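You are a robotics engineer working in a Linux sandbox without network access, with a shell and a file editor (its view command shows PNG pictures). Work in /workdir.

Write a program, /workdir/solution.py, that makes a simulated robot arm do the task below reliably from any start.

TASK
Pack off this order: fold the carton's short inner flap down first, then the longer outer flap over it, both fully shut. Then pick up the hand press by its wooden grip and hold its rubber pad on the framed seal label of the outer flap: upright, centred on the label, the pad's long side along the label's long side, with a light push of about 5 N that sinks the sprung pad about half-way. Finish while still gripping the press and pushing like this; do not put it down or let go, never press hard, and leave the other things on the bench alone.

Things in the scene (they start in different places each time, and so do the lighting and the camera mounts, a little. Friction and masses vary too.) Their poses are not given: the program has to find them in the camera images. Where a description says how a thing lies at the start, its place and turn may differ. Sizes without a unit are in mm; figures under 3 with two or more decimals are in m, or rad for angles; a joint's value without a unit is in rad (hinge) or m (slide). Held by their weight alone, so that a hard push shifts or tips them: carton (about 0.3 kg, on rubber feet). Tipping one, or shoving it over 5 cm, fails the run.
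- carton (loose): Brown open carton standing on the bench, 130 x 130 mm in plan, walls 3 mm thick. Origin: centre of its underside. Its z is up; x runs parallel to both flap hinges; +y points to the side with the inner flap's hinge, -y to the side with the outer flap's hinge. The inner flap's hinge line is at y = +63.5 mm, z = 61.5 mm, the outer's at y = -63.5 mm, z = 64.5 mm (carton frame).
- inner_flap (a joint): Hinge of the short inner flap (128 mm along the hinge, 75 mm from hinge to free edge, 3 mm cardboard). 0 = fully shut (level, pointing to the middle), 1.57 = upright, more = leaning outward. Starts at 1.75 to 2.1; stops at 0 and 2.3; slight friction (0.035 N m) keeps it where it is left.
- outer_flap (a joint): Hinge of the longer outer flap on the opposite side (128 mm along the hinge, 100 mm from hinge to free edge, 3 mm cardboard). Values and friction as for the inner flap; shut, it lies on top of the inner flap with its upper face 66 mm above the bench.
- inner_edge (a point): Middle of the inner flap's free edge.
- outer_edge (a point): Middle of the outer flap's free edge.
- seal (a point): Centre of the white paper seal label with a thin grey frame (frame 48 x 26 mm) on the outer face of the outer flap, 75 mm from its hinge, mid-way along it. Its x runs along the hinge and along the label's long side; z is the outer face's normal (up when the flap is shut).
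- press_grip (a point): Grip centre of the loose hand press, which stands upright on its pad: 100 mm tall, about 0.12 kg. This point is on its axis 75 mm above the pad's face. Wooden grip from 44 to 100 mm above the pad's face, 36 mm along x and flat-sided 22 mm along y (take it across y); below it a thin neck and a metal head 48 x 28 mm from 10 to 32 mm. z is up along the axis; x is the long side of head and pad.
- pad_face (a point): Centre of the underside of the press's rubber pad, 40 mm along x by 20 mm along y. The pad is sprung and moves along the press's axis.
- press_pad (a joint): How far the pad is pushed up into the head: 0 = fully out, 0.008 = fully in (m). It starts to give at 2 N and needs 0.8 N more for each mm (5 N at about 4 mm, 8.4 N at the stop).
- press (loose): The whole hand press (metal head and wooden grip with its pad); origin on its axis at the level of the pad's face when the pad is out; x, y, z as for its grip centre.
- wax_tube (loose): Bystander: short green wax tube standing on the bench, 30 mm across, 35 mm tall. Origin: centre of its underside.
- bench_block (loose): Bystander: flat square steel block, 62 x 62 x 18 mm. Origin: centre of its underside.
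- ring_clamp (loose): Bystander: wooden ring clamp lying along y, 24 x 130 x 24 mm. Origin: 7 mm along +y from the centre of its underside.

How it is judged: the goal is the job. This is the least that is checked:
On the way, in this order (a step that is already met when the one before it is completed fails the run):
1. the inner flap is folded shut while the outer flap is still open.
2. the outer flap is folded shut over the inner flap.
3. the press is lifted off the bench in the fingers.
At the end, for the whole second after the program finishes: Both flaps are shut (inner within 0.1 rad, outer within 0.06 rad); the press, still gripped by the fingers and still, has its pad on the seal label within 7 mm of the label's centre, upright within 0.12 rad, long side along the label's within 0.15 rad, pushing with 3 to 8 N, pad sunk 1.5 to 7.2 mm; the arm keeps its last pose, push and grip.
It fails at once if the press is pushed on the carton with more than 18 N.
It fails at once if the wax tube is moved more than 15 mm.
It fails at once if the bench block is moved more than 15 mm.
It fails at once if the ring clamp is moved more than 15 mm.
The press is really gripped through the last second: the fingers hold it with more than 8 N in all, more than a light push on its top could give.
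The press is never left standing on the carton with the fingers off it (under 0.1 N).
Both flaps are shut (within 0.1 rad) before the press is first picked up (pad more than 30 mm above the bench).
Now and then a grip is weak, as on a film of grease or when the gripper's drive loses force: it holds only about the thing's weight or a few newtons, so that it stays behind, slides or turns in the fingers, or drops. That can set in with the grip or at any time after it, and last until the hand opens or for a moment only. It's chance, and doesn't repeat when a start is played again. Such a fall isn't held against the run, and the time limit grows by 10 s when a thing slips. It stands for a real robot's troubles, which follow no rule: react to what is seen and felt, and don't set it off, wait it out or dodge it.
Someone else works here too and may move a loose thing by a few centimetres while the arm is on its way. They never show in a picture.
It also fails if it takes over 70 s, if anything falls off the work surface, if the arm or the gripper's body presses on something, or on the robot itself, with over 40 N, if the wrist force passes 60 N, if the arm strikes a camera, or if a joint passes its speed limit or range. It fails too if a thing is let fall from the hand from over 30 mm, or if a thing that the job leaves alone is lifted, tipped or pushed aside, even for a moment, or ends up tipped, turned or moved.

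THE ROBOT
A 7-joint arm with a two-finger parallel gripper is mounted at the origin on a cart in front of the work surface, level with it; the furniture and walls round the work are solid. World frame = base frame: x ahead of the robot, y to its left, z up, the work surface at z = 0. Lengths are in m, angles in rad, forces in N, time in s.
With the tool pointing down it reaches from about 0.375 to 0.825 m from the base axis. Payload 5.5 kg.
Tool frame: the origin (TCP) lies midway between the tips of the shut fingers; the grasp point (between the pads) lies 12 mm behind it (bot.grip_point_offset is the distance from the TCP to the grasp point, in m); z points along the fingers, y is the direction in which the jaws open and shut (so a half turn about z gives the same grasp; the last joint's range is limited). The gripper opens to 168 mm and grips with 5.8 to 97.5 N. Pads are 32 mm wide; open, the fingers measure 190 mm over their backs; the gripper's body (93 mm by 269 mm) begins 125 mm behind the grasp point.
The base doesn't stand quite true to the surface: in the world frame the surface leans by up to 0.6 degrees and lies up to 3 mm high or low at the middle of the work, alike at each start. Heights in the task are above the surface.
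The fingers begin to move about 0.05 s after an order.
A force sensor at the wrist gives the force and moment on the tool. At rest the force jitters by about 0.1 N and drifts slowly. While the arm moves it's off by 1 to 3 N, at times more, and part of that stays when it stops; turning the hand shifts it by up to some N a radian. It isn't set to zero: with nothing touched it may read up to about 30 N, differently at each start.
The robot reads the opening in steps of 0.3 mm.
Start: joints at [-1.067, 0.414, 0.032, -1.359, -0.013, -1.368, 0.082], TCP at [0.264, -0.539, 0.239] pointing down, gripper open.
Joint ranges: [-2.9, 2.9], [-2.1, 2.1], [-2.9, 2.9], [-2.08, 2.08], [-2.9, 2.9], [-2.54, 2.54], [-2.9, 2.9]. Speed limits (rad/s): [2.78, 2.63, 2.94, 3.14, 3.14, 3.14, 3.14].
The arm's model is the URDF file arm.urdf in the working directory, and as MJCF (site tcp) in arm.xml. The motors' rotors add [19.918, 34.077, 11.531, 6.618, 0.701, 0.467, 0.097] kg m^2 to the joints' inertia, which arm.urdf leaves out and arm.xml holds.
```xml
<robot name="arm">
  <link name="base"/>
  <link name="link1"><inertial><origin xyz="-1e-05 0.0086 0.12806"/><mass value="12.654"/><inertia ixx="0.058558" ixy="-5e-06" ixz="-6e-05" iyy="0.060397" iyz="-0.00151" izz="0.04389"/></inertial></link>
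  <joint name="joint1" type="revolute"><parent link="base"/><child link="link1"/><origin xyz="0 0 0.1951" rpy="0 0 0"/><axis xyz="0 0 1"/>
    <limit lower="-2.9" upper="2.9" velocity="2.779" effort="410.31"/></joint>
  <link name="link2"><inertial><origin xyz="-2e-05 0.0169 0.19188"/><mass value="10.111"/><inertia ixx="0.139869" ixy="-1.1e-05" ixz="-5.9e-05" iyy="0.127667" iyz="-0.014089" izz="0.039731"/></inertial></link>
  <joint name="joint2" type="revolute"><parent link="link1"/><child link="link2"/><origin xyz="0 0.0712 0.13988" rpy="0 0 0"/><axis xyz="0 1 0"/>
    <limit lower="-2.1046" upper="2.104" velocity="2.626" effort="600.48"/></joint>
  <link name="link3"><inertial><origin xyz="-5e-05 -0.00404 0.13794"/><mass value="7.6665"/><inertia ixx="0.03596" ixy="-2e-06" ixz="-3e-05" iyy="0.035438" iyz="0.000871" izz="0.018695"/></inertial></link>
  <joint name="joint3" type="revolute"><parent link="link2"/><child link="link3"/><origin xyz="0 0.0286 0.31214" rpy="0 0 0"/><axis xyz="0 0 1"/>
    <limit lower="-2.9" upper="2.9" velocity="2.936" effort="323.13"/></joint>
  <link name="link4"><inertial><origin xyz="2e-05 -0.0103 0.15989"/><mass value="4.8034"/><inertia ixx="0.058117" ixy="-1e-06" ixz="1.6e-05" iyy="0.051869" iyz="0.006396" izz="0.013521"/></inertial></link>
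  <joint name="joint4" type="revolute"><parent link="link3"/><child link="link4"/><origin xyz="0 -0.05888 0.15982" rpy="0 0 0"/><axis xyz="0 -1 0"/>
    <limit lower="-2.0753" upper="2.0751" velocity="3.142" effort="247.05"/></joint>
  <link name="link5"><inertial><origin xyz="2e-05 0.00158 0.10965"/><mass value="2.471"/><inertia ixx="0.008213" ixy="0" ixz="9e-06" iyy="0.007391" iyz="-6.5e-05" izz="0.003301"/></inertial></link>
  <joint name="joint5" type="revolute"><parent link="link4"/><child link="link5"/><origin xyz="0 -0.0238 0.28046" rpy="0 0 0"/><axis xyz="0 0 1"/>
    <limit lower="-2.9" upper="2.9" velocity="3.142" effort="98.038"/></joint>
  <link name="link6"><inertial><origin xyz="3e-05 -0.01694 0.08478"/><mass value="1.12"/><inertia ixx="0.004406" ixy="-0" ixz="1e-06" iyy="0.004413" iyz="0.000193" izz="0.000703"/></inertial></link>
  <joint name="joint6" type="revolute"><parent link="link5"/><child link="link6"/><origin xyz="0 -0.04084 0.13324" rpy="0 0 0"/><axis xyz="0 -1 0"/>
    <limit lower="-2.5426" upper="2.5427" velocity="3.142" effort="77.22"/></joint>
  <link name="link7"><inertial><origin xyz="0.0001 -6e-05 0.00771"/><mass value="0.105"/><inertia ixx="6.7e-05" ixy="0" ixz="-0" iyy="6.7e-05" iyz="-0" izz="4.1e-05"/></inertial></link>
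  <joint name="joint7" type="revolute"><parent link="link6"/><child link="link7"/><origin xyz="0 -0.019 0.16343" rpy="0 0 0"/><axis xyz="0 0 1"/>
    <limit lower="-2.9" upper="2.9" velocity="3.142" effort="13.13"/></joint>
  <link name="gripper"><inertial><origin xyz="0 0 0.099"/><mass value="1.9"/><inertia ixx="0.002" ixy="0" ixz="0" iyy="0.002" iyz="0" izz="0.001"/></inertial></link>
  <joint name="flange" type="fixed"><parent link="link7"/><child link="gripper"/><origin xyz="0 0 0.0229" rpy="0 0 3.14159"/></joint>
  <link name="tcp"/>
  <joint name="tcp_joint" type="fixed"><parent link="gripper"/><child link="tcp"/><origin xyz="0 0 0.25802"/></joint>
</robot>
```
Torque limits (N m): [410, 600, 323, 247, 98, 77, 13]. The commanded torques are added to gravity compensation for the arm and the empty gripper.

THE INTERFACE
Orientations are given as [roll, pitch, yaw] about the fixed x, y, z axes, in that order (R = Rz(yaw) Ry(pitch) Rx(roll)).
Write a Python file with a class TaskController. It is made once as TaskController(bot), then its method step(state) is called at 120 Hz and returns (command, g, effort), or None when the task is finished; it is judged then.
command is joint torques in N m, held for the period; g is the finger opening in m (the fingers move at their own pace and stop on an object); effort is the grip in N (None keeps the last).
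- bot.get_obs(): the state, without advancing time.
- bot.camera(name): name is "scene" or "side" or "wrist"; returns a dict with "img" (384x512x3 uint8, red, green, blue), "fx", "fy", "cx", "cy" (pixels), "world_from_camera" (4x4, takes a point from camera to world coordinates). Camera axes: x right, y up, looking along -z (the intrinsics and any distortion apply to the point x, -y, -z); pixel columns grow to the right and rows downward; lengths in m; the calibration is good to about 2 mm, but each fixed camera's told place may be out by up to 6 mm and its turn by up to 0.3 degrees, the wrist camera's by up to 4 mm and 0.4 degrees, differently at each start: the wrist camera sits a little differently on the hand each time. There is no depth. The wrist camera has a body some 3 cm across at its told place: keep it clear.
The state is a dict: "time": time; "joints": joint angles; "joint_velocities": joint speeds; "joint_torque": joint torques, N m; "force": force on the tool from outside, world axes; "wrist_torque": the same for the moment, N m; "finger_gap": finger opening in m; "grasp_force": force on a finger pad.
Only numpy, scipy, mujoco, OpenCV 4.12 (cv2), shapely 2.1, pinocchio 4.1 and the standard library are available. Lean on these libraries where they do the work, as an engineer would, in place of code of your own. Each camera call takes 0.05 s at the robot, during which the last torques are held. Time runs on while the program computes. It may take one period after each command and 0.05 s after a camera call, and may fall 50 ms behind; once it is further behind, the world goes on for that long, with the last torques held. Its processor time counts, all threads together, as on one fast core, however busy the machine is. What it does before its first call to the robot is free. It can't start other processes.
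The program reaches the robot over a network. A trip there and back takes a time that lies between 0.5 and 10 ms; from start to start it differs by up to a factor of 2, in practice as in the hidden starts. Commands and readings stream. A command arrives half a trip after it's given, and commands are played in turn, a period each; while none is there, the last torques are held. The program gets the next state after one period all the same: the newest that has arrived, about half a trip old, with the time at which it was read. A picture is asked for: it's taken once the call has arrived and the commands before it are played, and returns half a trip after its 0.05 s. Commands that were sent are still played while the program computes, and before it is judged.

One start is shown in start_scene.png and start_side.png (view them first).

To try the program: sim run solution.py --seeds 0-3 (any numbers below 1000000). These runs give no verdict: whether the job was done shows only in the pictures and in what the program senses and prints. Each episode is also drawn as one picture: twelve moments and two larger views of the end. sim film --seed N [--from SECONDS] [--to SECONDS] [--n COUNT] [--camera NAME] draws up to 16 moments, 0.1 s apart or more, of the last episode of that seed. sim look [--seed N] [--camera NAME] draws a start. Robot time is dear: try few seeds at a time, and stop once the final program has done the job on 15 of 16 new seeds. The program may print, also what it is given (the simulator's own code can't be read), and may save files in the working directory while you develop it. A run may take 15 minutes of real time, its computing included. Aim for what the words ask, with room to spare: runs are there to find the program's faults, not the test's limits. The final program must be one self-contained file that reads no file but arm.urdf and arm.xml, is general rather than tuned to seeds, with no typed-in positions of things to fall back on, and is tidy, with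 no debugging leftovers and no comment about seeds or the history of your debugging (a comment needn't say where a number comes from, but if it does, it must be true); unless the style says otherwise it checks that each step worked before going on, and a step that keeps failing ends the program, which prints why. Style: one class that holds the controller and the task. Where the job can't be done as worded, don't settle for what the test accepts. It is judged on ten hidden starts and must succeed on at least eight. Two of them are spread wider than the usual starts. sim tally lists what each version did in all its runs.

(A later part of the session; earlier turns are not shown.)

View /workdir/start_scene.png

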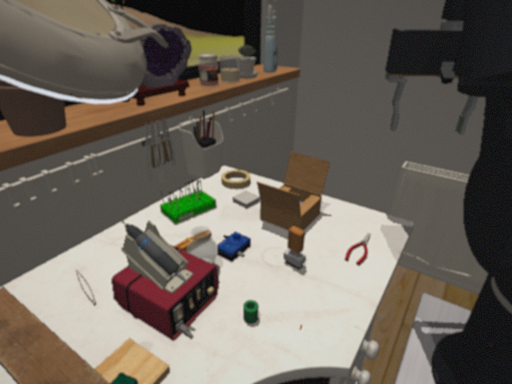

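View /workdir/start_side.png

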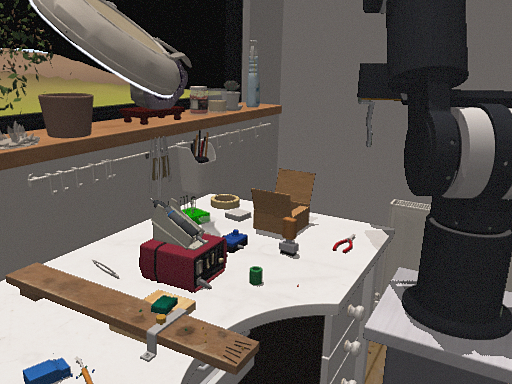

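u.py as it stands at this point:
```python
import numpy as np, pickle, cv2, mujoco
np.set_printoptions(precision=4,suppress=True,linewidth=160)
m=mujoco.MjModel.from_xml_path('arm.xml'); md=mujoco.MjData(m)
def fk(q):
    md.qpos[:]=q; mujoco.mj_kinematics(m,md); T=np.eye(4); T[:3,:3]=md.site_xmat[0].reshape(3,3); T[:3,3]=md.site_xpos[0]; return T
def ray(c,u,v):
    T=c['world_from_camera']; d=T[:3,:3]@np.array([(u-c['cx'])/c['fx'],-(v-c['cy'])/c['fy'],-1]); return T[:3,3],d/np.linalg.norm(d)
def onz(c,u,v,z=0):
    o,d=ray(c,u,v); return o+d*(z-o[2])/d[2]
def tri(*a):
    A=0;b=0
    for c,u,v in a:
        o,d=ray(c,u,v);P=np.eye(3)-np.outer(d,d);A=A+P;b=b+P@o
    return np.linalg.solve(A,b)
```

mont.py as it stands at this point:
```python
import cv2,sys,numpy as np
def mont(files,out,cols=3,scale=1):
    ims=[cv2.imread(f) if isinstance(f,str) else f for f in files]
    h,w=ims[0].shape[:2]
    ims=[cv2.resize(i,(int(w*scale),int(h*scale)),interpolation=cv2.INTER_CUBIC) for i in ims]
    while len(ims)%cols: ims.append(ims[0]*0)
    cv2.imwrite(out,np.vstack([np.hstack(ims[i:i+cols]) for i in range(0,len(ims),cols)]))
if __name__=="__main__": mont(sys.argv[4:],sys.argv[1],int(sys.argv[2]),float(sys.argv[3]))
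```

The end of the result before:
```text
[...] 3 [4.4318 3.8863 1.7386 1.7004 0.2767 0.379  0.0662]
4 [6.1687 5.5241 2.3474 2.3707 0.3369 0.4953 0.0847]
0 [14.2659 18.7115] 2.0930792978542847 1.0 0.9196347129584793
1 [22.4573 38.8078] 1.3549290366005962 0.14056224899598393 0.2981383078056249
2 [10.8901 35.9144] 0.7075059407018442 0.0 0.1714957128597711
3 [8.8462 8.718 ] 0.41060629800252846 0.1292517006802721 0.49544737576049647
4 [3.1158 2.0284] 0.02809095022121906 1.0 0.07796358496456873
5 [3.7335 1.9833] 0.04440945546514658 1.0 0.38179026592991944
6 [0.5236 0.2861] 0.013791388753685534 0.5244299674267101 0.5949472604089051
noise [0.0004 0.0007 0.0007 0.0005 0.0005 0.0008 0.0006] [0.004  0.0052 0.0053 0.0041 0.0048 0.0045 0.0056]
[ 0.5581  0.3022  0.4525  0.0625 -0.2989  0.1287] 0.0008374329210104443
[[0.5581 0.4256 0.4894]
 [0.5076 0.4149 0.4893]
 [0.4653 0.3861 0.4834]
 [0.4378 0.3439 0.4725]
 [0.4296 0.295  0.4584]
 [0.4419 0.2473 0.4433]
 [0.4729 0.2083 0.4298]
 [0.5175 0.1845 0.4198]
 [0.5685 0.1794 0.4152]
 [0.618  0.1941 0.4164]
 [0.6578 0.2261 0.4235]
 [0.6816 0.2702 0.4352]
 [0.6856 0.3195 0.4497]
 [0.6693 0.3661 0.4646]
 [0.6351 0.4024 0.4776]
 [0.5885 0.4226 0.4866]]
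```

```bash
cd /workdir; python3 -c "
from u import *; from mont import mont
ims=[]
for f,p in (('data/s0.pkl',(.478,.047,.06)),('data/s1.pkl',(.47,-.1,.06))):
  log,sh=pickle.load(open(f,'rb'))
  for c in [sh[i] for i in (0,1,2,3,6)]:
    x=np.linalg.inv(c['world_from_camera'])@np.r_[p,1];u=c['cx']+c['fx']*x[0]/-x[2];v=c['cy']-c['fy']*x[1]/-x[2]
    n=110 if c['name']=='wrist' else 70
    ims.append(cv2.resize(cv2.getRectSubPix(c['img'][...,::-1].copy(),(n,n),(u,v)),(400,400),interpolation=cv2.INTER_CUBIC))
mont(ims,'m1.png',5,1)
ims=[]
for im in [cv2.imread(f'pics/look_{i}.png') for i in (1,2,7,8,11,12)]+[sh[i]['img'][...,::-1].copy() for i in (2,3)]:
  h=cv2.cvtColor(cv2.GaussianBlur(im,(3,3),0),cv2.COLOR_BGR2HSV);k=cv2.inRange(h,(6,95,20),(20,255,255));im=im.copy();im[k>0]=(255,0,255);ims.append(im)
mont(ims,'m2.png',4,1)
"
```

View /workdir/m1.png

View /workdir/m2.png

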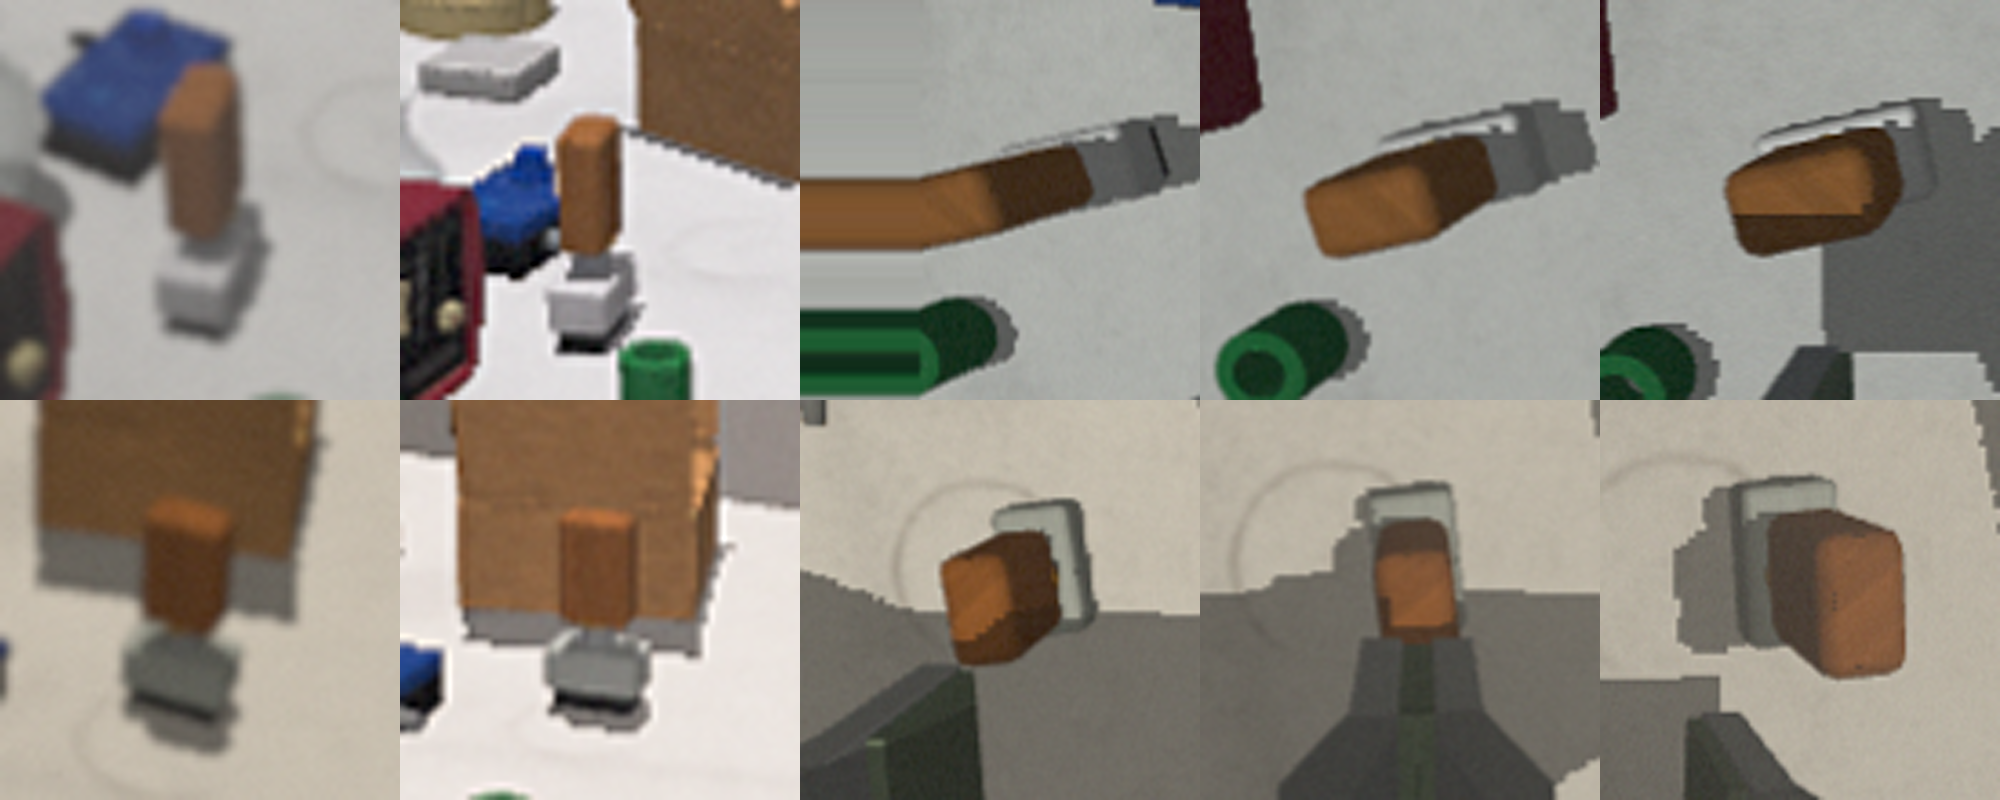

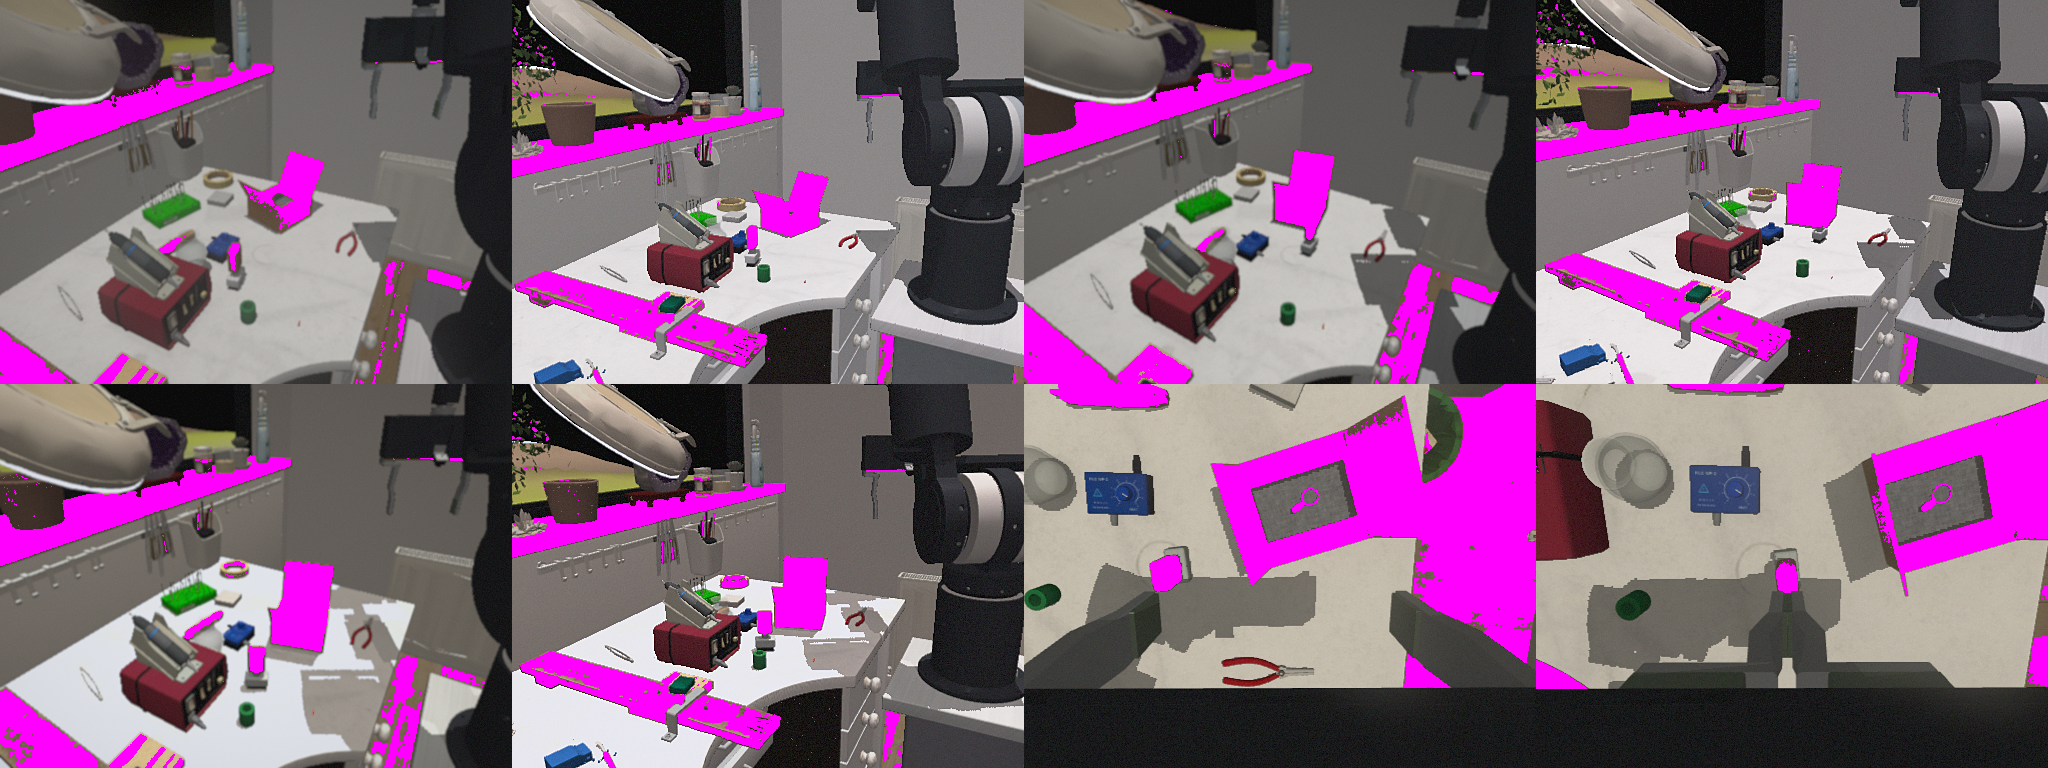

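```bash
cd /workdir; cat > solution.py <<'E'
"""Fold a carton's two flaps shut, then hold a hand press on its seal label."""
import itertools

import cv2
import mujoco
import numpy as np
from scipy.interpolate import CubicSpline
from scipy.ndimage import maximum_filter, uniform_filter
from scipy.optimize import least_squares, minimize
from scipy.spatial.transform import Rotation, Slerp

DT = 1 / 120
UP = np.array([0.0, 0.0, 1.0])

# Arm and gripper.
BANDWIDTH = np.array([22, 22, 22, 24, 30, 30, 32.0])
DRY_FRICTION = np.array([12.5, 19.5, 9.8, 7.9, 2.8, 3.4, 0.47])
VISCOUS_FRICTION = np.array([18, 36, 30, 8.7, 2, 2, 0.28])
REACH = (0.33, 0.83)
FINGER_THICKNESS = 0.011
FULLY_OPEN = 0.168
GRIP_EFFORT = 45.0

# Carton. A flap is (side of the carton, hinge height, length, radius at which it is pushed).
HINGE_Y = 0.0635
FLAPS = ((1, 0.0615, 0.075, 0.052), (-1, 0.0645, 0.100, 0.072))
INNER, OUTER = 0, 1
HALF_CARD = 0.0015
LID_HEIGHT = 0.066
LABEL_Y = 0.075 - HINGE_Y

# Press.
GRIP_HEIGHT = 0.075
GRIP_WIDTH = 0.022
GRIP_ROUNDING = 0.004
PUSH = 5.0
PAD_PRELOAD = 2.0
PAD_STIFFNESS = 800.0


class TaskController:
    """The task is a generator that sets the servo's reference once per period."""

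    def __init__(self, bot):
        self.model = mujoco.MjModel.from_xml_path("arm.xml")
        self.model.opt.gravity[:] = 0
        self.data = mujoco.MjData(self.model)
        cv2.setNumThreads(1)
        self.bot = bot
        self.state = bot.get_obs()
        self.q_ref = np.array(self.state["joints"])
        self.v_ref = np.zeros(7)
        self.a_ref = np.zeros(7)
        self.integral = np.zeros(7)
        self.parked = False
        self.gap = FULLY_OPEN
        self.force = np.array(self.state["force"])
        self.mount_error = np.zeros(3)  # of the wrist camera, in the tool frame
        self.bench_z = 0.0
        self.carton = None  # x, y, yaw, inner flap angle, outer flap angle
        self.script = self.task()

    def step(self, state):
        self.state = state
        self.force += 0.4 * (state["force"] - self.force)
        try:
            next(self.script)
        except StopIteration:
            return None
        except RuntimeError as error:
            print(f"Giving up: {error}.")
            return None
        return self.servo(), self.gap, GRIP_EFFORT

    # ------------------------------------------------------------------ task

    def task(self):
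        yield from self.find_carton()
        yield from self.fold(INNER)
        yield from self.fold(OUTER)
        views = yield from self.calibrate_on_label()
        press = yield from self.find_press(views)
        yield from self.pick(press)
        yield from self.stamp()

    def find_carton(self):
        views = yield from self.look("scene", "side")
        self.carton = self.search_carton(views)
        x, y = self.carton[:2]
        yield from self.move(self.down([x, y, 0.24], self.hand_yaw(self.carton[2])))
        views = yield from self.look("scene", "side", "wrist")
        starts = [np.r_[x, y, self.carton[2] + turn, 1.92, 1.92] for turn in (0, np.pi)]
        self.carton = max((self.fit_carton(views, start) for start in starts),
                          key=lambda c: self.overlap(views, self.carton_parts(c)))

    def track_carton(self):
        """Refit the carton and return how far it has moved."""
        views = yield from self.look("scene", "side", "wrist")
        before = self.carton
        self.carton = self.fit_carton(views, before)
        return np.linalg.norm((self.carton - before)[:3] * [1, 1, 0.08])

    def fold(self, flap):
        side, hinge_z, length, radius = FLAPS[flap]
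        name = ("inner", "outer")[flap]

        def fingers_at(inward, height):
            """Tool pose with the leading corner of the shut fingers here, from the hinge."""
            local = [0, side * (HINGE_Y - inward + FINGER_THICKNESS), hinge_z + height]
            return self.down(self.apply(self.carton_frame(self.carton), local),
                             self.hand_yaw(self.carton[2]))

        def behind():
            return min(length * np.cos(self.carton[3 + flap]), 0) - 0.022

        self.gap = 0.0
        clear = 0.195 - hinge_z
        for _ in range(4):
            yield from self.move(fingers_at(behind(), clear))
            if (yield from self.track_carton()) > 0.012:
                continue
            height = min(radius, length * np.sin(max(self.carton[3 + flap], np.pi / 2)) - 0.012)
            arc = [fingers_at(radius * np.cos(a), height * np.sin(a))
                   for a in np.linspace(np.pi / 2, np.arcsin(0.010 / height), 8)]
            swept = ((yield from self.move(fingers_at(behind(), height), speed=0.13, guard=8))
                     and (yield from self.move(*arc, speed=0.08, guard=8)))
            shut = False
            if swept and (yield from self.touch(0.016, 0.008, 3.0)):
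                lid = self.tool()[2, 3] - hinge_z - HALF_CARD
                shut = abs(lid - self.bench_z) < (0.007, 0.0025)[flap]
                if shut:
                    self.bench_z = lid
            if shut:
                self.carton[3 + flap] = 0
                yield from self.rise_to(0.195 if flap == INNER else 0.10)
                return
            print(f"The {name} flap did not shut; trying again.")
            yield from self.rise_to(0.195)
        raise RuntimeError(f"the {name} flap will not shut")

    def calibrate_on_label(self):
        """See the label with the hand turned two ways: what differs is the camera's offset."""
        self.gap = 0.13
        for _ in range(3):
            views, seen, axes = [], [], []
            for turn in (0.6, -0.8):
                above = self.label_guess() + 0.06 * UP
                yield from self.move(self.down(above, self.hand_yaw(self.carton[2]) + turn))
                views += yield from self.look("wrist")
                seen.append(self.find_label(views[-1]))
                axes.append(self.tool()[:2, :2])
            if all(label is not None for label in seen):
                offset = np.linalg.solve(axes[0] - axes[1], (seen[1] - seen[0])[:2, 3])
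                if np.linalg.norm(offset) < 0.011:
                    self.mount_error[:2] = offset
                    return views
            yield from self.track_carton()
        raise RuntimeError("the seal label is not to be seen on the shut carton")

    def find_press(self, views):
        views = views + (yield from self.look("scene", "side"))
        self.gap = 0.10
        for spot in self.search_press(views):
            press = self.frame(spot, 0)
            yaw = self.hand_yaw(np.arctan2(spot[1], spot[0]))
            for attempt in range(4):
                yield from self.move(self.down(press[:3, 3] + 0.13 * UP, yaw))
                view, = yield from self.look("wrist")
                before, press = press, self.fit_press(view, press[:3, 3])
                if press is None:
                    break
                if attempt and np.linalg.norm((press - before)[:3, 3]) < 0.006:
                    return press
                yaw = self.hand_yaw(self.yaw_of(press), -0.3)
        raise RuntimeError("the press is not to be found")

    def pick(self, press):
        self.gap = 0.056
        yaw = self.hand_yaw(self.yaw_of(press), self.yaw_of(self.tool()))
        grasp = self.down(press[:3, 3] + (GRIP_HEIGHT - self.bot.grip_point_offset) * UP, yaw)
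        yield from self.move(grasp, speed=0.08, guard=7)
        yield from self.look("wrist")
        self.gap = 0
        yield from self.wait(0.6)
        yield from self.look("wrist", "scene", "side")
        yield from self.rise_to(0.155)
        yield from self.look("wrist", "scene", "side")

    def stamp(self):
        yaw = self.hand_yaw(self.carton[2])
        yield from self.move(self.down(self.label_guess() + 0.089 * UP, yaw) @ self.frame([-0.045, 0, 0], 0))
        views = yield from self.look("wrist", "scene", "side")
        label = self.find_label(views[0])
        yield from self.move(self.down(label[:3, 3] + 0.0705 * UP, self.hand_yaw(self.yaw_of(label), yaw)), speed=0.08)
        yield from self.look("wrist")
        yield from self.touch(0.014, 0.006, 5)
        yield from self.wait(1)
        yield from self.look("wrist", "scene", "side")

    # ---------------------------------------------------------------- vision

    def look(self, *names):
        """Come to rest and take pictures."""
        yield from self.wait(0.1)
        self.parked = True
        yield
        views = []
        for name in names:
            views.append(self.make_view(name, self.bot.camera(name)))
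            yield
        return views

    def make_view(self, name, shot):
        """Projection and colour masks of a picture."""
        tool = self.tool()
        camera = np.array(shot["world_from_camera"]) @ np.diag([1, -1, -1, 1])
        if name == "wrist":
            camera[:3, 3] += tool[:3, :3] @ self.mount_error
        lens = np.array([[shot["fx"], 0, shot["cx"]], [0, shot["fy"], shot["cy"]], [0, 0, 1]])
        view = {"P": lens @ np.linalg.inv(camera)[:3], "eye": camera[:3, 3], "f": shot["fx"]}

        # Take out the haze, and the light's tint as shown by the brighter grey things.
        image = cv2.GaussianBlur(shot["img"].astype(np.float32), (0, 0), 0.7)
        image = np.maximum(image - 0.6 * np.percentile(image[::6, ::6], 2), 1)
        sample = image[::6, ::6].reshape(-1, 3)
        grey = sample[sample.min(1) > 0.72 * sample.max(1)]
        white = np.median(grey[grey[:, 1] >= np.percentile(grey[:, 1], 70)], axis=0)
        image *= white.mean() / white
        hue, saturation, value = cv2.split(cv2.cvtColor(image, cv2.COLOR_RGB2HSV))
        brown = (hue > 10) & (hue < 42) & (saturation > 0.27) & (saturation * value > 9)

        # Evidence is +1 where brown, -1 where not, and 0 where the hand is in the way.
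        evidence = np.where(brown, 1, -1).astype(np.float32)
        half = self.state["finger_gap"] / 2
        hand = [self.box(0.10, 0.275, -0.19, -0.132)]
        hand += [self.box(0.038, 0.02, -0.137, 0.002) + [0, side * (half + 0.008), 0]
                 for side in (-1, 1)]
        for part in hand:
            self.fill(evidence, self.project(view, self.apply(tool, part)), 0)
        view.update(image=image, saturation=saturation, brown=brown, evidence=evidence)
        return view

    def overlap(self, views, parts):
        """Summed evidence inside the outline of a shape made of convex parts."""
        total = 0.0
        for view in views:
            pixels = self.project(view, parts)
            low = np.maximum(pixels.min((0, 1)).astype(int), 0)
            high = np.maximum(pixels.max((0, 1)).astype(int) + 2, 0)
            patch = view["evidence"][low[1]:high[1], low[0]:high[0]]
            if patch.size:
                inside = np.zeros(patch.shape, np.uint8)
                for part in pixels - low:
                    self.fill(inside, part, 1)
                pixel_size = np.linalg.norm(view["eye"][:2] - view["centre"]) if False else view["pixel"]
                total += cv2.mean(patch, inside)[0] * cv2.countNonZero(inside) * pixel_size ** 2
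        return total

    def evidence_at(self, view, points):
        u, v = np.moveaxis(np.rint(self.project(view, points)).astype(int), -1, 0)
        rows, columns = view["evidence"].shape
        shown = (u >= 0) & (u < columns) & (v >= 0) & (v < rows)
        return view["evidence"][v * shown, u * shown] * shown

    def bench_grid(self, pitch):
        """Points on the bench ahead of the robot, and which of them are within reach."""
        x, y = np.mgrid[0.2:REACH[1]:pitch, -REACH[1]:REACH[1]:pitch]
        radius = np.hypot(x, y)
        return np.dstack([x, y, np.full_like(x, self.bench_z)]), (radius > REACH[0]) & (radius < REACH[1])

    @staticmethod
    def peaks(grid, score, least, spacing, count):
        spots = []
        while len(spots) < count and score.max() > least:
            spots.append(grid.reshape(-1, 3)[score.argmax()])
            score = np.where(np.linalg.norm(grid - spots[-1], axis=2) < spacing, least, score)
        return spots

    def carton_parts(self, carton):
        parts = [self.box(0.13, 0.13, 0, 0.06)]
        for (side, hinge_z, length, _), angle in zip(FLAPS, carton[3:]):
            c, s = np.cos(angle), np.sin(angle)
            axes = np.array([[1, 0, 0], [0, side * s, c], [0, -side * c, s]])
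            parts.append(self.box(0.128, 0.003, 0, length) @ axes + [0, side * HINGE_Y, hinge_z])
        return self.apply(self.carton_frame(carton), np.array(parts))

    def search_carton(self, views):
        """Fit the open carton wherever all views show a brown bulk; keep the best fit."""
        grid, reachable = self.bench_grid(0.01)
        bulk = np.mean([np.min([self.evidence_at(view, grid + z * UP) for view in views], axis=0) > 0
                        for z in (0.01, 0.03, 0.05, 0.07, 0.09)], axis=0)
        fits = []
        for spot in self.peaks(grid, uniform_filter(bulk, 11) * reachable, 0.3, 0.2, 2):
            starts = [np.r_[spot[:2], yaw, 1.92, 1.92] for yaw in np.arange(8) * np.pi / 4]
            fits += [self.fit_carton(views, start, rough=True) for start in starts]
        if not fits:
            raise RuntimeError("the carton is not to be seen")
        return max(fits, key=lambda c: self.overlap(views, self.carton_parts(c)))

    def fit_carton(self, views, start, rough=False):
        steps = np.diag([0.015, 0.015, 0.2, 0.2, 0.2])[:3 if rough else 5]
        for view in views:
            view.setdefault("pixel", np.linalg.norm(view["eye"] - [*start[:2], LID_HEIGHT]) / view["f"])

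        def shifted(x):
            carton = start + x @ steps
            carton[3:] = np.clip(carton[3:], 0, 2.3)
            return carton

        x = np.zeros(len(steps))
        for size in (1,) if rough else (1, -0.5):
            options = dict(initial_simplex=np.vstack([x, x + size * np.eye(len(x))]),
                           xatol=0.15 if rough else 0.04, maxfev=250)
            x = minimize(lambda x: -self.overlap(views, self.carton_parts(shifted(x))), x,
                         method="Nelder-Mead", options=options).x
        return shifted(x)

    def find_label(self, view):
        """Frame of the label, which is a pale rectangular hole in the brown lid, or None."""
        contours, tree = cv2.findContours(view["brown"].astype(np.uint8), cv2.RETR_CCOMP,
                                          cv2.CHAIN_APPROX_NONE)
        guess = self.label_guess()
        for index, contour in enumerate(contours):
            if tree[0, index, 3] < 0 or len(contour) < 60:
                continue
            outline = self.on_level(view, contour[:, 0], guess[2])[:, :2].astype(np.float32)
            centre, size, angle = cv2.minAreaRect(outline * 1000)
            centre, size = np.array(centre) / 1000, np.array(size) / 1000
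            if (0.042 < size.max() < 0.066 and 0.020 < size.min() < 0.042
                    and cv2.contourArea(outline) > 0.85 * size.prod()
                    and np.linalg.norm(centre - guess[:2]) < 0.09):
                return self.frame([*centre, guess[2]], np.radians(angle + 90 * size.argmax()))
        return None

    def search_press(self, views):
        """Likely places of the standing press: brown at the grip's height, not at the head's."""
        grid, reachable = self.bench_grid(0.006)
        grip = [np.mean([self.evidence_at(view, grid + z * UP) for z in (0.052, 0.072, 0.092)], axis=0)
                for view in views]
        head = [self.evidence_at(view, grid + 0.018 * UP) for view in views]
        score = uniform_filter(np.sum(grip, axis=0) - 0.5 * np.sum(head, axis=0), 3)
        distance = np.linalg.norm(grid[..., :2] - self.carton[:2], axis=2)
        return self.peaks(grid, score * (reachable & (distance > 0.085) & (distance < 0.5)), 1, 0.06, 3)

    def fit_press(self, view, near):
        """Frame of the standing press from the outline of its grip, or None."""
        angles = np.arange(24) * np.pi / 12
        directions = np.array([np.cos(angles), np.sin(angles)])
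        r = GRIP_ROUNDING
        core = self.box(0.036 - 2 * r, GRIP_WIDTH - 2 * r, 0.044 + r, 0.1 - r)
        mask = cv2.morphologyEx(view["brown"].astype(np.uint8), cv2.MORPH_OPEN, np.ones((3, 3)))
        fits = []
        for contour in cv2.findContours(mask, cv2.RETR_EXTERNAL, cv2.CHAIN_APPROX_NONE)[0]:
            centre = self.on_level(view, contour[:, 0], self.bench_z + GRIP_HEIGHT).mean(0)
            if not 400 < cv2.contourArea(contour) < 6000 or np.linalg.norm((centre - near)[:2]) > 0.12:
                continue
            extent = (contour[:, 0] @ directions).max(0)

            def misfit(x):
                points = self.apply(self.frame([x[0], x[1], self.bench_z], x[2]), core)
                rounding = r * view["f"] / np.linalg.norm(points - view["eye"], axis=1)
                return (self.project(view, points) @ directions + rounding[:, None]).max(0) - extent

            fits += [least_squares(misfit, [*centre[:2], yaw], x_scale=[0.001, 0.001, 0.05],
                                   loss="soft_l1", max_nfev=15) for yaw in (-1, 0, 1)]
        best = min(fits, key=lambda fit: fit.cost, default=None)
        self.dbg = best
        if best is None or np.abs(best.fun).mean() > 2:
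            return None
        return self.frame([*best.x[:2], self.bench_z], best.x[2])

    # -------------------------------------------------------------- geometry

    @staticmethod
    def frame(origin, yaw):
        c, s = np.cos(yaw), np.sin(yaw)
        return np.array([[c, -s, 0, origin[0]], [s, c, 0, origin[1]], [0, 0, 1, origin[2]], [0, 0, 0, 1]])

    def down(self, origin, yaw):
        """Tool pose that points straight down."""
        return self.frame(origin, yaw) @ np.diag([1, -1, -1, 1])

    @staticmethod
    def yaw_of(frame):
        return np.arctan2(frame[1, 0], frame[0, 0])

    @staticmethod
    def hand_yaw(yaw, near=-0.3):
        """Of two yaws half a turn apart, the one closer to `near`."""
        return near + (yaw - near + np.pi / 2) % np.pi - np.pi / 2

    @staticmethod
    def apply(frame, points):
        return np.asarray(points) @ frame[:3, :3].T + frame[:3, 3]

    @staticmethod
    def box(length, width, bottom, top):
        return np.array(list(itertools.product((-length / 2, length / 2), (-width / 2, width / 2), (bottom, top))))

    def carton_frame(self, carton):
        return self.frame([carton[0], carton[1], self.bench_z], carton[2])

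    def label_guess(self):
        return self.apply(self.carton_frame(self.carton), [0, LABEL_Y, LID_HEIGHT])

    def project(self, view, points):
        scaled = self.apply(view["P"], points)
        return scaled[..., :2] / np.maximum(scaled[..., 2:], 0.01)

    @staticmethod
    def on_level(view, pixels, z):
        """Where the rays through pixels meet the level z."""
        rays = np.c_[pixels, np.ones(len(pixels))] @ np.linalg.inv(view["P"][:, :3]).T
        return view["eye"] + rays * (z - view["eye"][2]) / rays[:, 2:]

    @staticmethod
    def fill(canvas, pixels, value):
        cv2.fillConvexPoly(canvas, cv2.convexHull((pixels * 16).astype(np.int32)), value, shift=4)

    # ---------------------------------------------------------------- motion

    def servo(self):
        """Computed-torque PID with friction feed-forward."""
        if self.parked:  # Joint friction holds the arm, however long the torques stay unchanged.
            self.integral[:] = 0
            return np.zeros(7)
        error = self.q_ref - self.state["joints"]
        self.integral = np.clip(self.integral + 5 * error * DT, -0.01, 0.01)
        acceleration = (self.a_ref + BANDWIDTH ** 2 * (error + self.integral)
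                        + 1.5 * BANDWIDTH * (self.v_ref - self.state["joint_velocities"]))
        self.data.qpos[:] = self.state["joints"]
        self.data.qvel[:] = self.v_ref
        mujoco.mj_forward(self.model, self.data)
        torque = np.zeros(7)
        mujoco.mj_mulM(self.model, self.data, torque, acceleration)
        friction = DRY_FRICTION * np.tanh(self.v_ref / 0.003) + VISCOUS_FRICTION * self.v_ref
        return torque + self.data.qfrc_bias + friction

    def forward(self, q):
        self.data.qpos[:] = q
        mujoco.mj_kinematics(self.model, self.data)
        pose = np.eye(4)
        pose[:3, :3] = self.data.site_xmat[0].reshape(3, 3)
        pose[:3, 3] = self.data.site_xpos[0]
        return pose

    def tool(self):
        return self.forward(self.state["joints"])

    def inverse(self, pose, q):
        """Joints for a tool pose, or None; the elbow stays up and swings only to avoid limits."""
        limit = self.model.jnt_range[:, 1]
        jacobian = np.zeros((6, 7))
        elbow = np.eye(7)[2]
        for _ in range(30):
            now = self.forward(q)
            mujoco.mj_comPos(self.model, self.data)
            mujoco.mj_jacSite(self.model, self.data, jacobian[:3], jacobian[3:], 0)
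            error = np.r_[(pose - now)[:3, 3], Rotation.from_matrix(pose[:3, :3] @ now[:3, :3].T).as_rotvec()]
            barrier = np.exp(np.minimum((np.abs(q) - limit + 0.12) / 0.04, 6))
            system = np.block([[np.diag(0.3 + elbow + barrier / 0.04), jacobian.T],
                               [jacobian, -1e-9 * np.eye(6)]])
            change = np.linalg.solve(system, np.r_[-np.sign(q) * barrier - elbow * q, error])[:7]
            size = np.abs(change).max()
            q = q + change / max(1, size / 0.2)
            if size < 2e-4:
                break
        return q if np.abs(error).max() < 1e-3 and np.all(np.abs(q) < limit - 0.02) else None

    def plan(self, poses):
        """Joint spline over 0..1 along straight lines through poses, and the path's length."""
        start = self.forward(self.q_ref)
        joints, distance = [self.q_ref], [0.0]
        for end in poses:
            turns = Rotation.from_matrix([start[:3, :3], end[:3, :3]])
            length = np.hypot(np.linalg.norm((end - start)[:3, 3]),
                              0.1 * (turns[0].inv() * turns[1]).magnitude()) + 1e-6
            count = int(np.ceil(length / 0.02))
            shares = np.arange(1, count + 1) / count
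            for share, rotation in zip(shares, Slerp([0, 1], turns)(shares).as_matrix()):
                pose = start + share * (end - start)
                pose[:3, :3] = rotation
                joints.append(self.inverse(pose, joints[-1]))
                if joints[-1] is None:
                    raise RuntimeError(f"{pose[:3, 3].round(3)} is out of reach")
                distance.append(distance[-1] + length / count)
                if len(joints) % 3 == 0:
                    yield
            start = end
        return CubicSpline(np.array(distance) / distance[-1], joints), distance[-1]

    def follow(self, path, timing, duration, stop):
        """Play a path; return False if `stop` ends it early."""
        yield
        self.parked = False
        begin = self.state["time"]
        while (elapsed := self.state["time"] - begin) < duration and not stop():
            s, speed, acceleration = timing(elapsed)
            self.q_ref = path(s)
            self.v_ref = path(s, 1) * speed
            self.a_ref = path(s, 2) * speed ** 2 + path(s, 1) * acceleration
            yield
        self.v_ref, self.a_ref = np.zeros(7), np.zeros(7)
        if elapsed >= duration:
            self.q_ref = path(1)
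        return elapsed >= duration

    def move(self, *poses, speed=0.25, guard=15):
        """Minimum-jerk move; stops and returns False if the force changes by `guard`."""
        path, length = yield from self.plan(poses)
        duration = max(0.2 + length / speed, np.abs(path(np.linspace(0, 1, 30), 1)).max() / 1.1)
        free = self.force.copy()

        def timing(t):
            u = t / duration
            return (u ** 3 * (10 - 15 * u + 6 * u * u), 30 * (u - u * u) ** 2 / duration,
                    60 * (u - u * u) * (1 - 2 * u) / duration ** 2)

        return (yield from self.follow(path, timing, duration,
                                       lambda: np.linalg.norm(self.force - free) > guard))

    def rise_to(self, height, speed=0.25):
        pose = self.forward(self.q_ref)
        pose[2, 3] = self.bench_z + height
        yield from self.move(pose, speed=speed, guard=np.inf)

    def touch(self, depth, speed, push):
        """Creep down by up to `depth`; return whether something pushed back with `push`."""
        yield from self.wait(0.1)
        self.tare = yield from self.weigh()
        path, length = yield from self.plan([self.frame(-depth * UP, 0) @ self.forward(self.q_ref)])
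        rate = speed / length
        return not (yield from self.follow(path, lambda t: (rate * t, rate, 0), 1 / rate,
                                           lambda: self.force[2] - self.tare > push))

    def weigh(self):
        """Mean upward force over a tenth of a second."""
        readings = []
        for _ in range(12):
            yield
            readings.append(self.state["force"][2])
        return np.mean(readings)

    def wait(self, duration):
        end = self.state["time"] + duration
        while self.state["time"] < end:
            yield
E
sed -i 's/pixel_size = np.linalg.norm(view\["eye"\]\[:2\].*/pixel_size = view["pixel"]/' solution.py
cat > wrap.py <<'E'


import pickle, os, inspect, time as _time
np.set_printoptions(precision=4,suppress=True,linewidth=170)
_Base=TaskController
def _fmt(r):
    if isinstance(r,np.ndarray) and r.shape==(4,4): return f"{r[:3,3]} rpy {Rotation.from_matrix(r[:3,:3]).as_euler('xyz')}"
    if isinstance(r,list) and r and isinstance(r[0],dict): return 'views'
    return str(r)
class TaskController(_Base):
    def __init__(s,bot):
        s.log=[];s.shots=[];s.ev=[]
        super().__init__(bot)
    def make_view(s,name,shot):
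        s.shots.append(dict(shot,name=name,state=s.state,q=s.state['joints'],t=s.state['time'],mount=s.mount_error.copy(),bz=s.bench_z,carton=None if s.carton is None else s.carton.copy()))
        return super().make_view(name,shot)
    def step(s,st):
        try: r=super().step(st)
        except Exception:
            import traceback; print(traceback.format_exc()); r=None
        if r is not None and hasattr(s,'tamper'): r=s.tamper(r)
        s.log.append(dict(st,q_ref=s.q_ref.copy(),v_ref=s.v_ref.copy(),parked=s.parked))
        if r is None:
            f='data/r%05d.pkl'%(int(abs(s.shots[0]['world_from_camera'][0,3])*1e7)%100000); print(f)
            pickle.dump((s.log,s.shots),open(f,'wb'))
        return r
def _trace(n):
    f=getattr(_Base,n,None)
    if f is None: return
    def say(s,r):
        x={'fold':lambda:f"bz {s.bench_z:.4f}",'calibrate_on_label':lambda:s.mount_error,'track_carton':lambda:s.carton,'find_carton':lambda:s.carton,'touch':lambda:f"z {s.tool()[2,3]:.4f}"}.get(n,lambda:'')()
        print(f"{s.state['time']:.1f} {n} {_fmt(r) if r is not None else '-'} {x}")
    if inspect.isgeneratorfunction(f):
        def g(s,*a,**k):
            r=yield from f(s,*a,**k)
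            if n!='move' or not r: say(s,r)
            return r
    else:
        def g(s,*a,**k):
            r=f(s,*a,**k); say(s,r); return r
    setattr(TaskController,n,g)
for _n in TRACE.split(): _trace(_n)
E
cat > dev.sh <<'E'
#!/bin/bash
# dev.sh seeds [extra file]
(cat solution.py; echo "TRACE='${TRACE:-move search_carton find_carton track_carton fold touch find_label calibrate_on_label search_press fit_press pick stamp}'"; cat wrap.py $2) > dev.py
sim run dev.py --seeds $1
E
chmod +x dev.sh
cat > off.py <<'E'
from u import *; from mont import mont; import solution,time
class B:
    grip_point_offset=.0115
    def get_obs(s): return dict(joints=np.zeros(7),force=np.zeros(3))
c=solution.TaskController(B())
def V(s,gap=.168):
    c.state=s.get('state',dict(joints=s['q'],finger_gap=gap)); c.mount_error=s.get('mount',np.zeros(3)); c.bench_z=s.get('bz',0)
    if s.get('carton') is not None: c.carton=s['carton']
    v=c.make_view(s['name'],s); v['raw']=s['img']; return v
def draw(v,parts,k=2,ev=True):
    im=v['raw'][...,::-1].copy()
    if ev: im[v['evidence']>0,0]=160; im[v['evidence']==0,1]=90
    im=cv2.resize(im,None,fx=k,fy=k,interpolation=cv2.INTER_CUBIC)
    for p in parts: cv2.polylines(im,[cv2.convexHull((((c.project(v,p)+.5)*k-.5)*16).astype(np.int32))],True,(0,255,255),1,cv2.LINE_AA,4)
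    return im
E
python3 -c "
from off import *
ims=[]
for f in ('data/s0.pkl','data/s1.pkl'):
  log,sh=pickle.load(open(f,'rb'))
  t=time.time();vs=[V(s) for s in sh[:3]];print(time.time()-t)
  k=c.search_carton(vs[:2]);print(k,time.time()-t)
  k=c.carton=c.fit_carton(vs,k);print(k,time.time()-t)
  sp=c.search_press(vs);print(sp,time.time()-t)
  p=c.fit_press(V(sh[6],.08),sp[0]);print(c.dbg.x,c.dbg.fun.round(1),time.time()-t)
  ims+=[draw(v,c.carton_parts(k)) for v in vs]
mont(ims,'m1.png',3,.65)
"
```

View /workdir/m1.png

```text
0.029539108276367188
[ 0.514  -0.2424 -0.4419  1.92    1.92  ] 0.15398335456848145
[ 0.5134 -0.2504 -0.3514  2.0657  2.0236] 0.18004822731018066
[array([0.482, 0.034, 0.   ]), array([ 0.476, -0.422,  0.   ]), array([ 0.452, -0.098,  0.   ])] 0.1929183006286621
[ 0.4832  0.0389 -1.3444] [2.3 1.7 1.2 1.  0.9 0.2 1.6 1.6 1.6 1.3 1.3 0.5 1.3 1.  1.  1.2 0.6 0.4 1.4 1.7 2.  2.  1.4 0.8] 0.21049165725708008
0.02250051498413086
[ 0.5587 -0.2757  6.6179  1.92    1.92  ] 0.12140369415283203
[ 0.5577 -0.2749  6.6002  1.8417  1.8988] 0.1469426155090332
[array([ 0.476, -0.116,  0.   ]), array([ 0.47 , -0.182,  0.   ]), array([ 0.53 , -0.146,  0.   ])] 0.16020560264587402
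[ 0.4745 -0.1058  0.0568] [ 1.5  1.6  2.3  2.6  2.4  2.3  2.3  2.2  2.2  2.9  6.5  9.5 10.3 12.9 12.5 10.7  7.7  4.4  1.9  1.6  1.3  2.2  2.5  2.5] 0.17701983451843262
```

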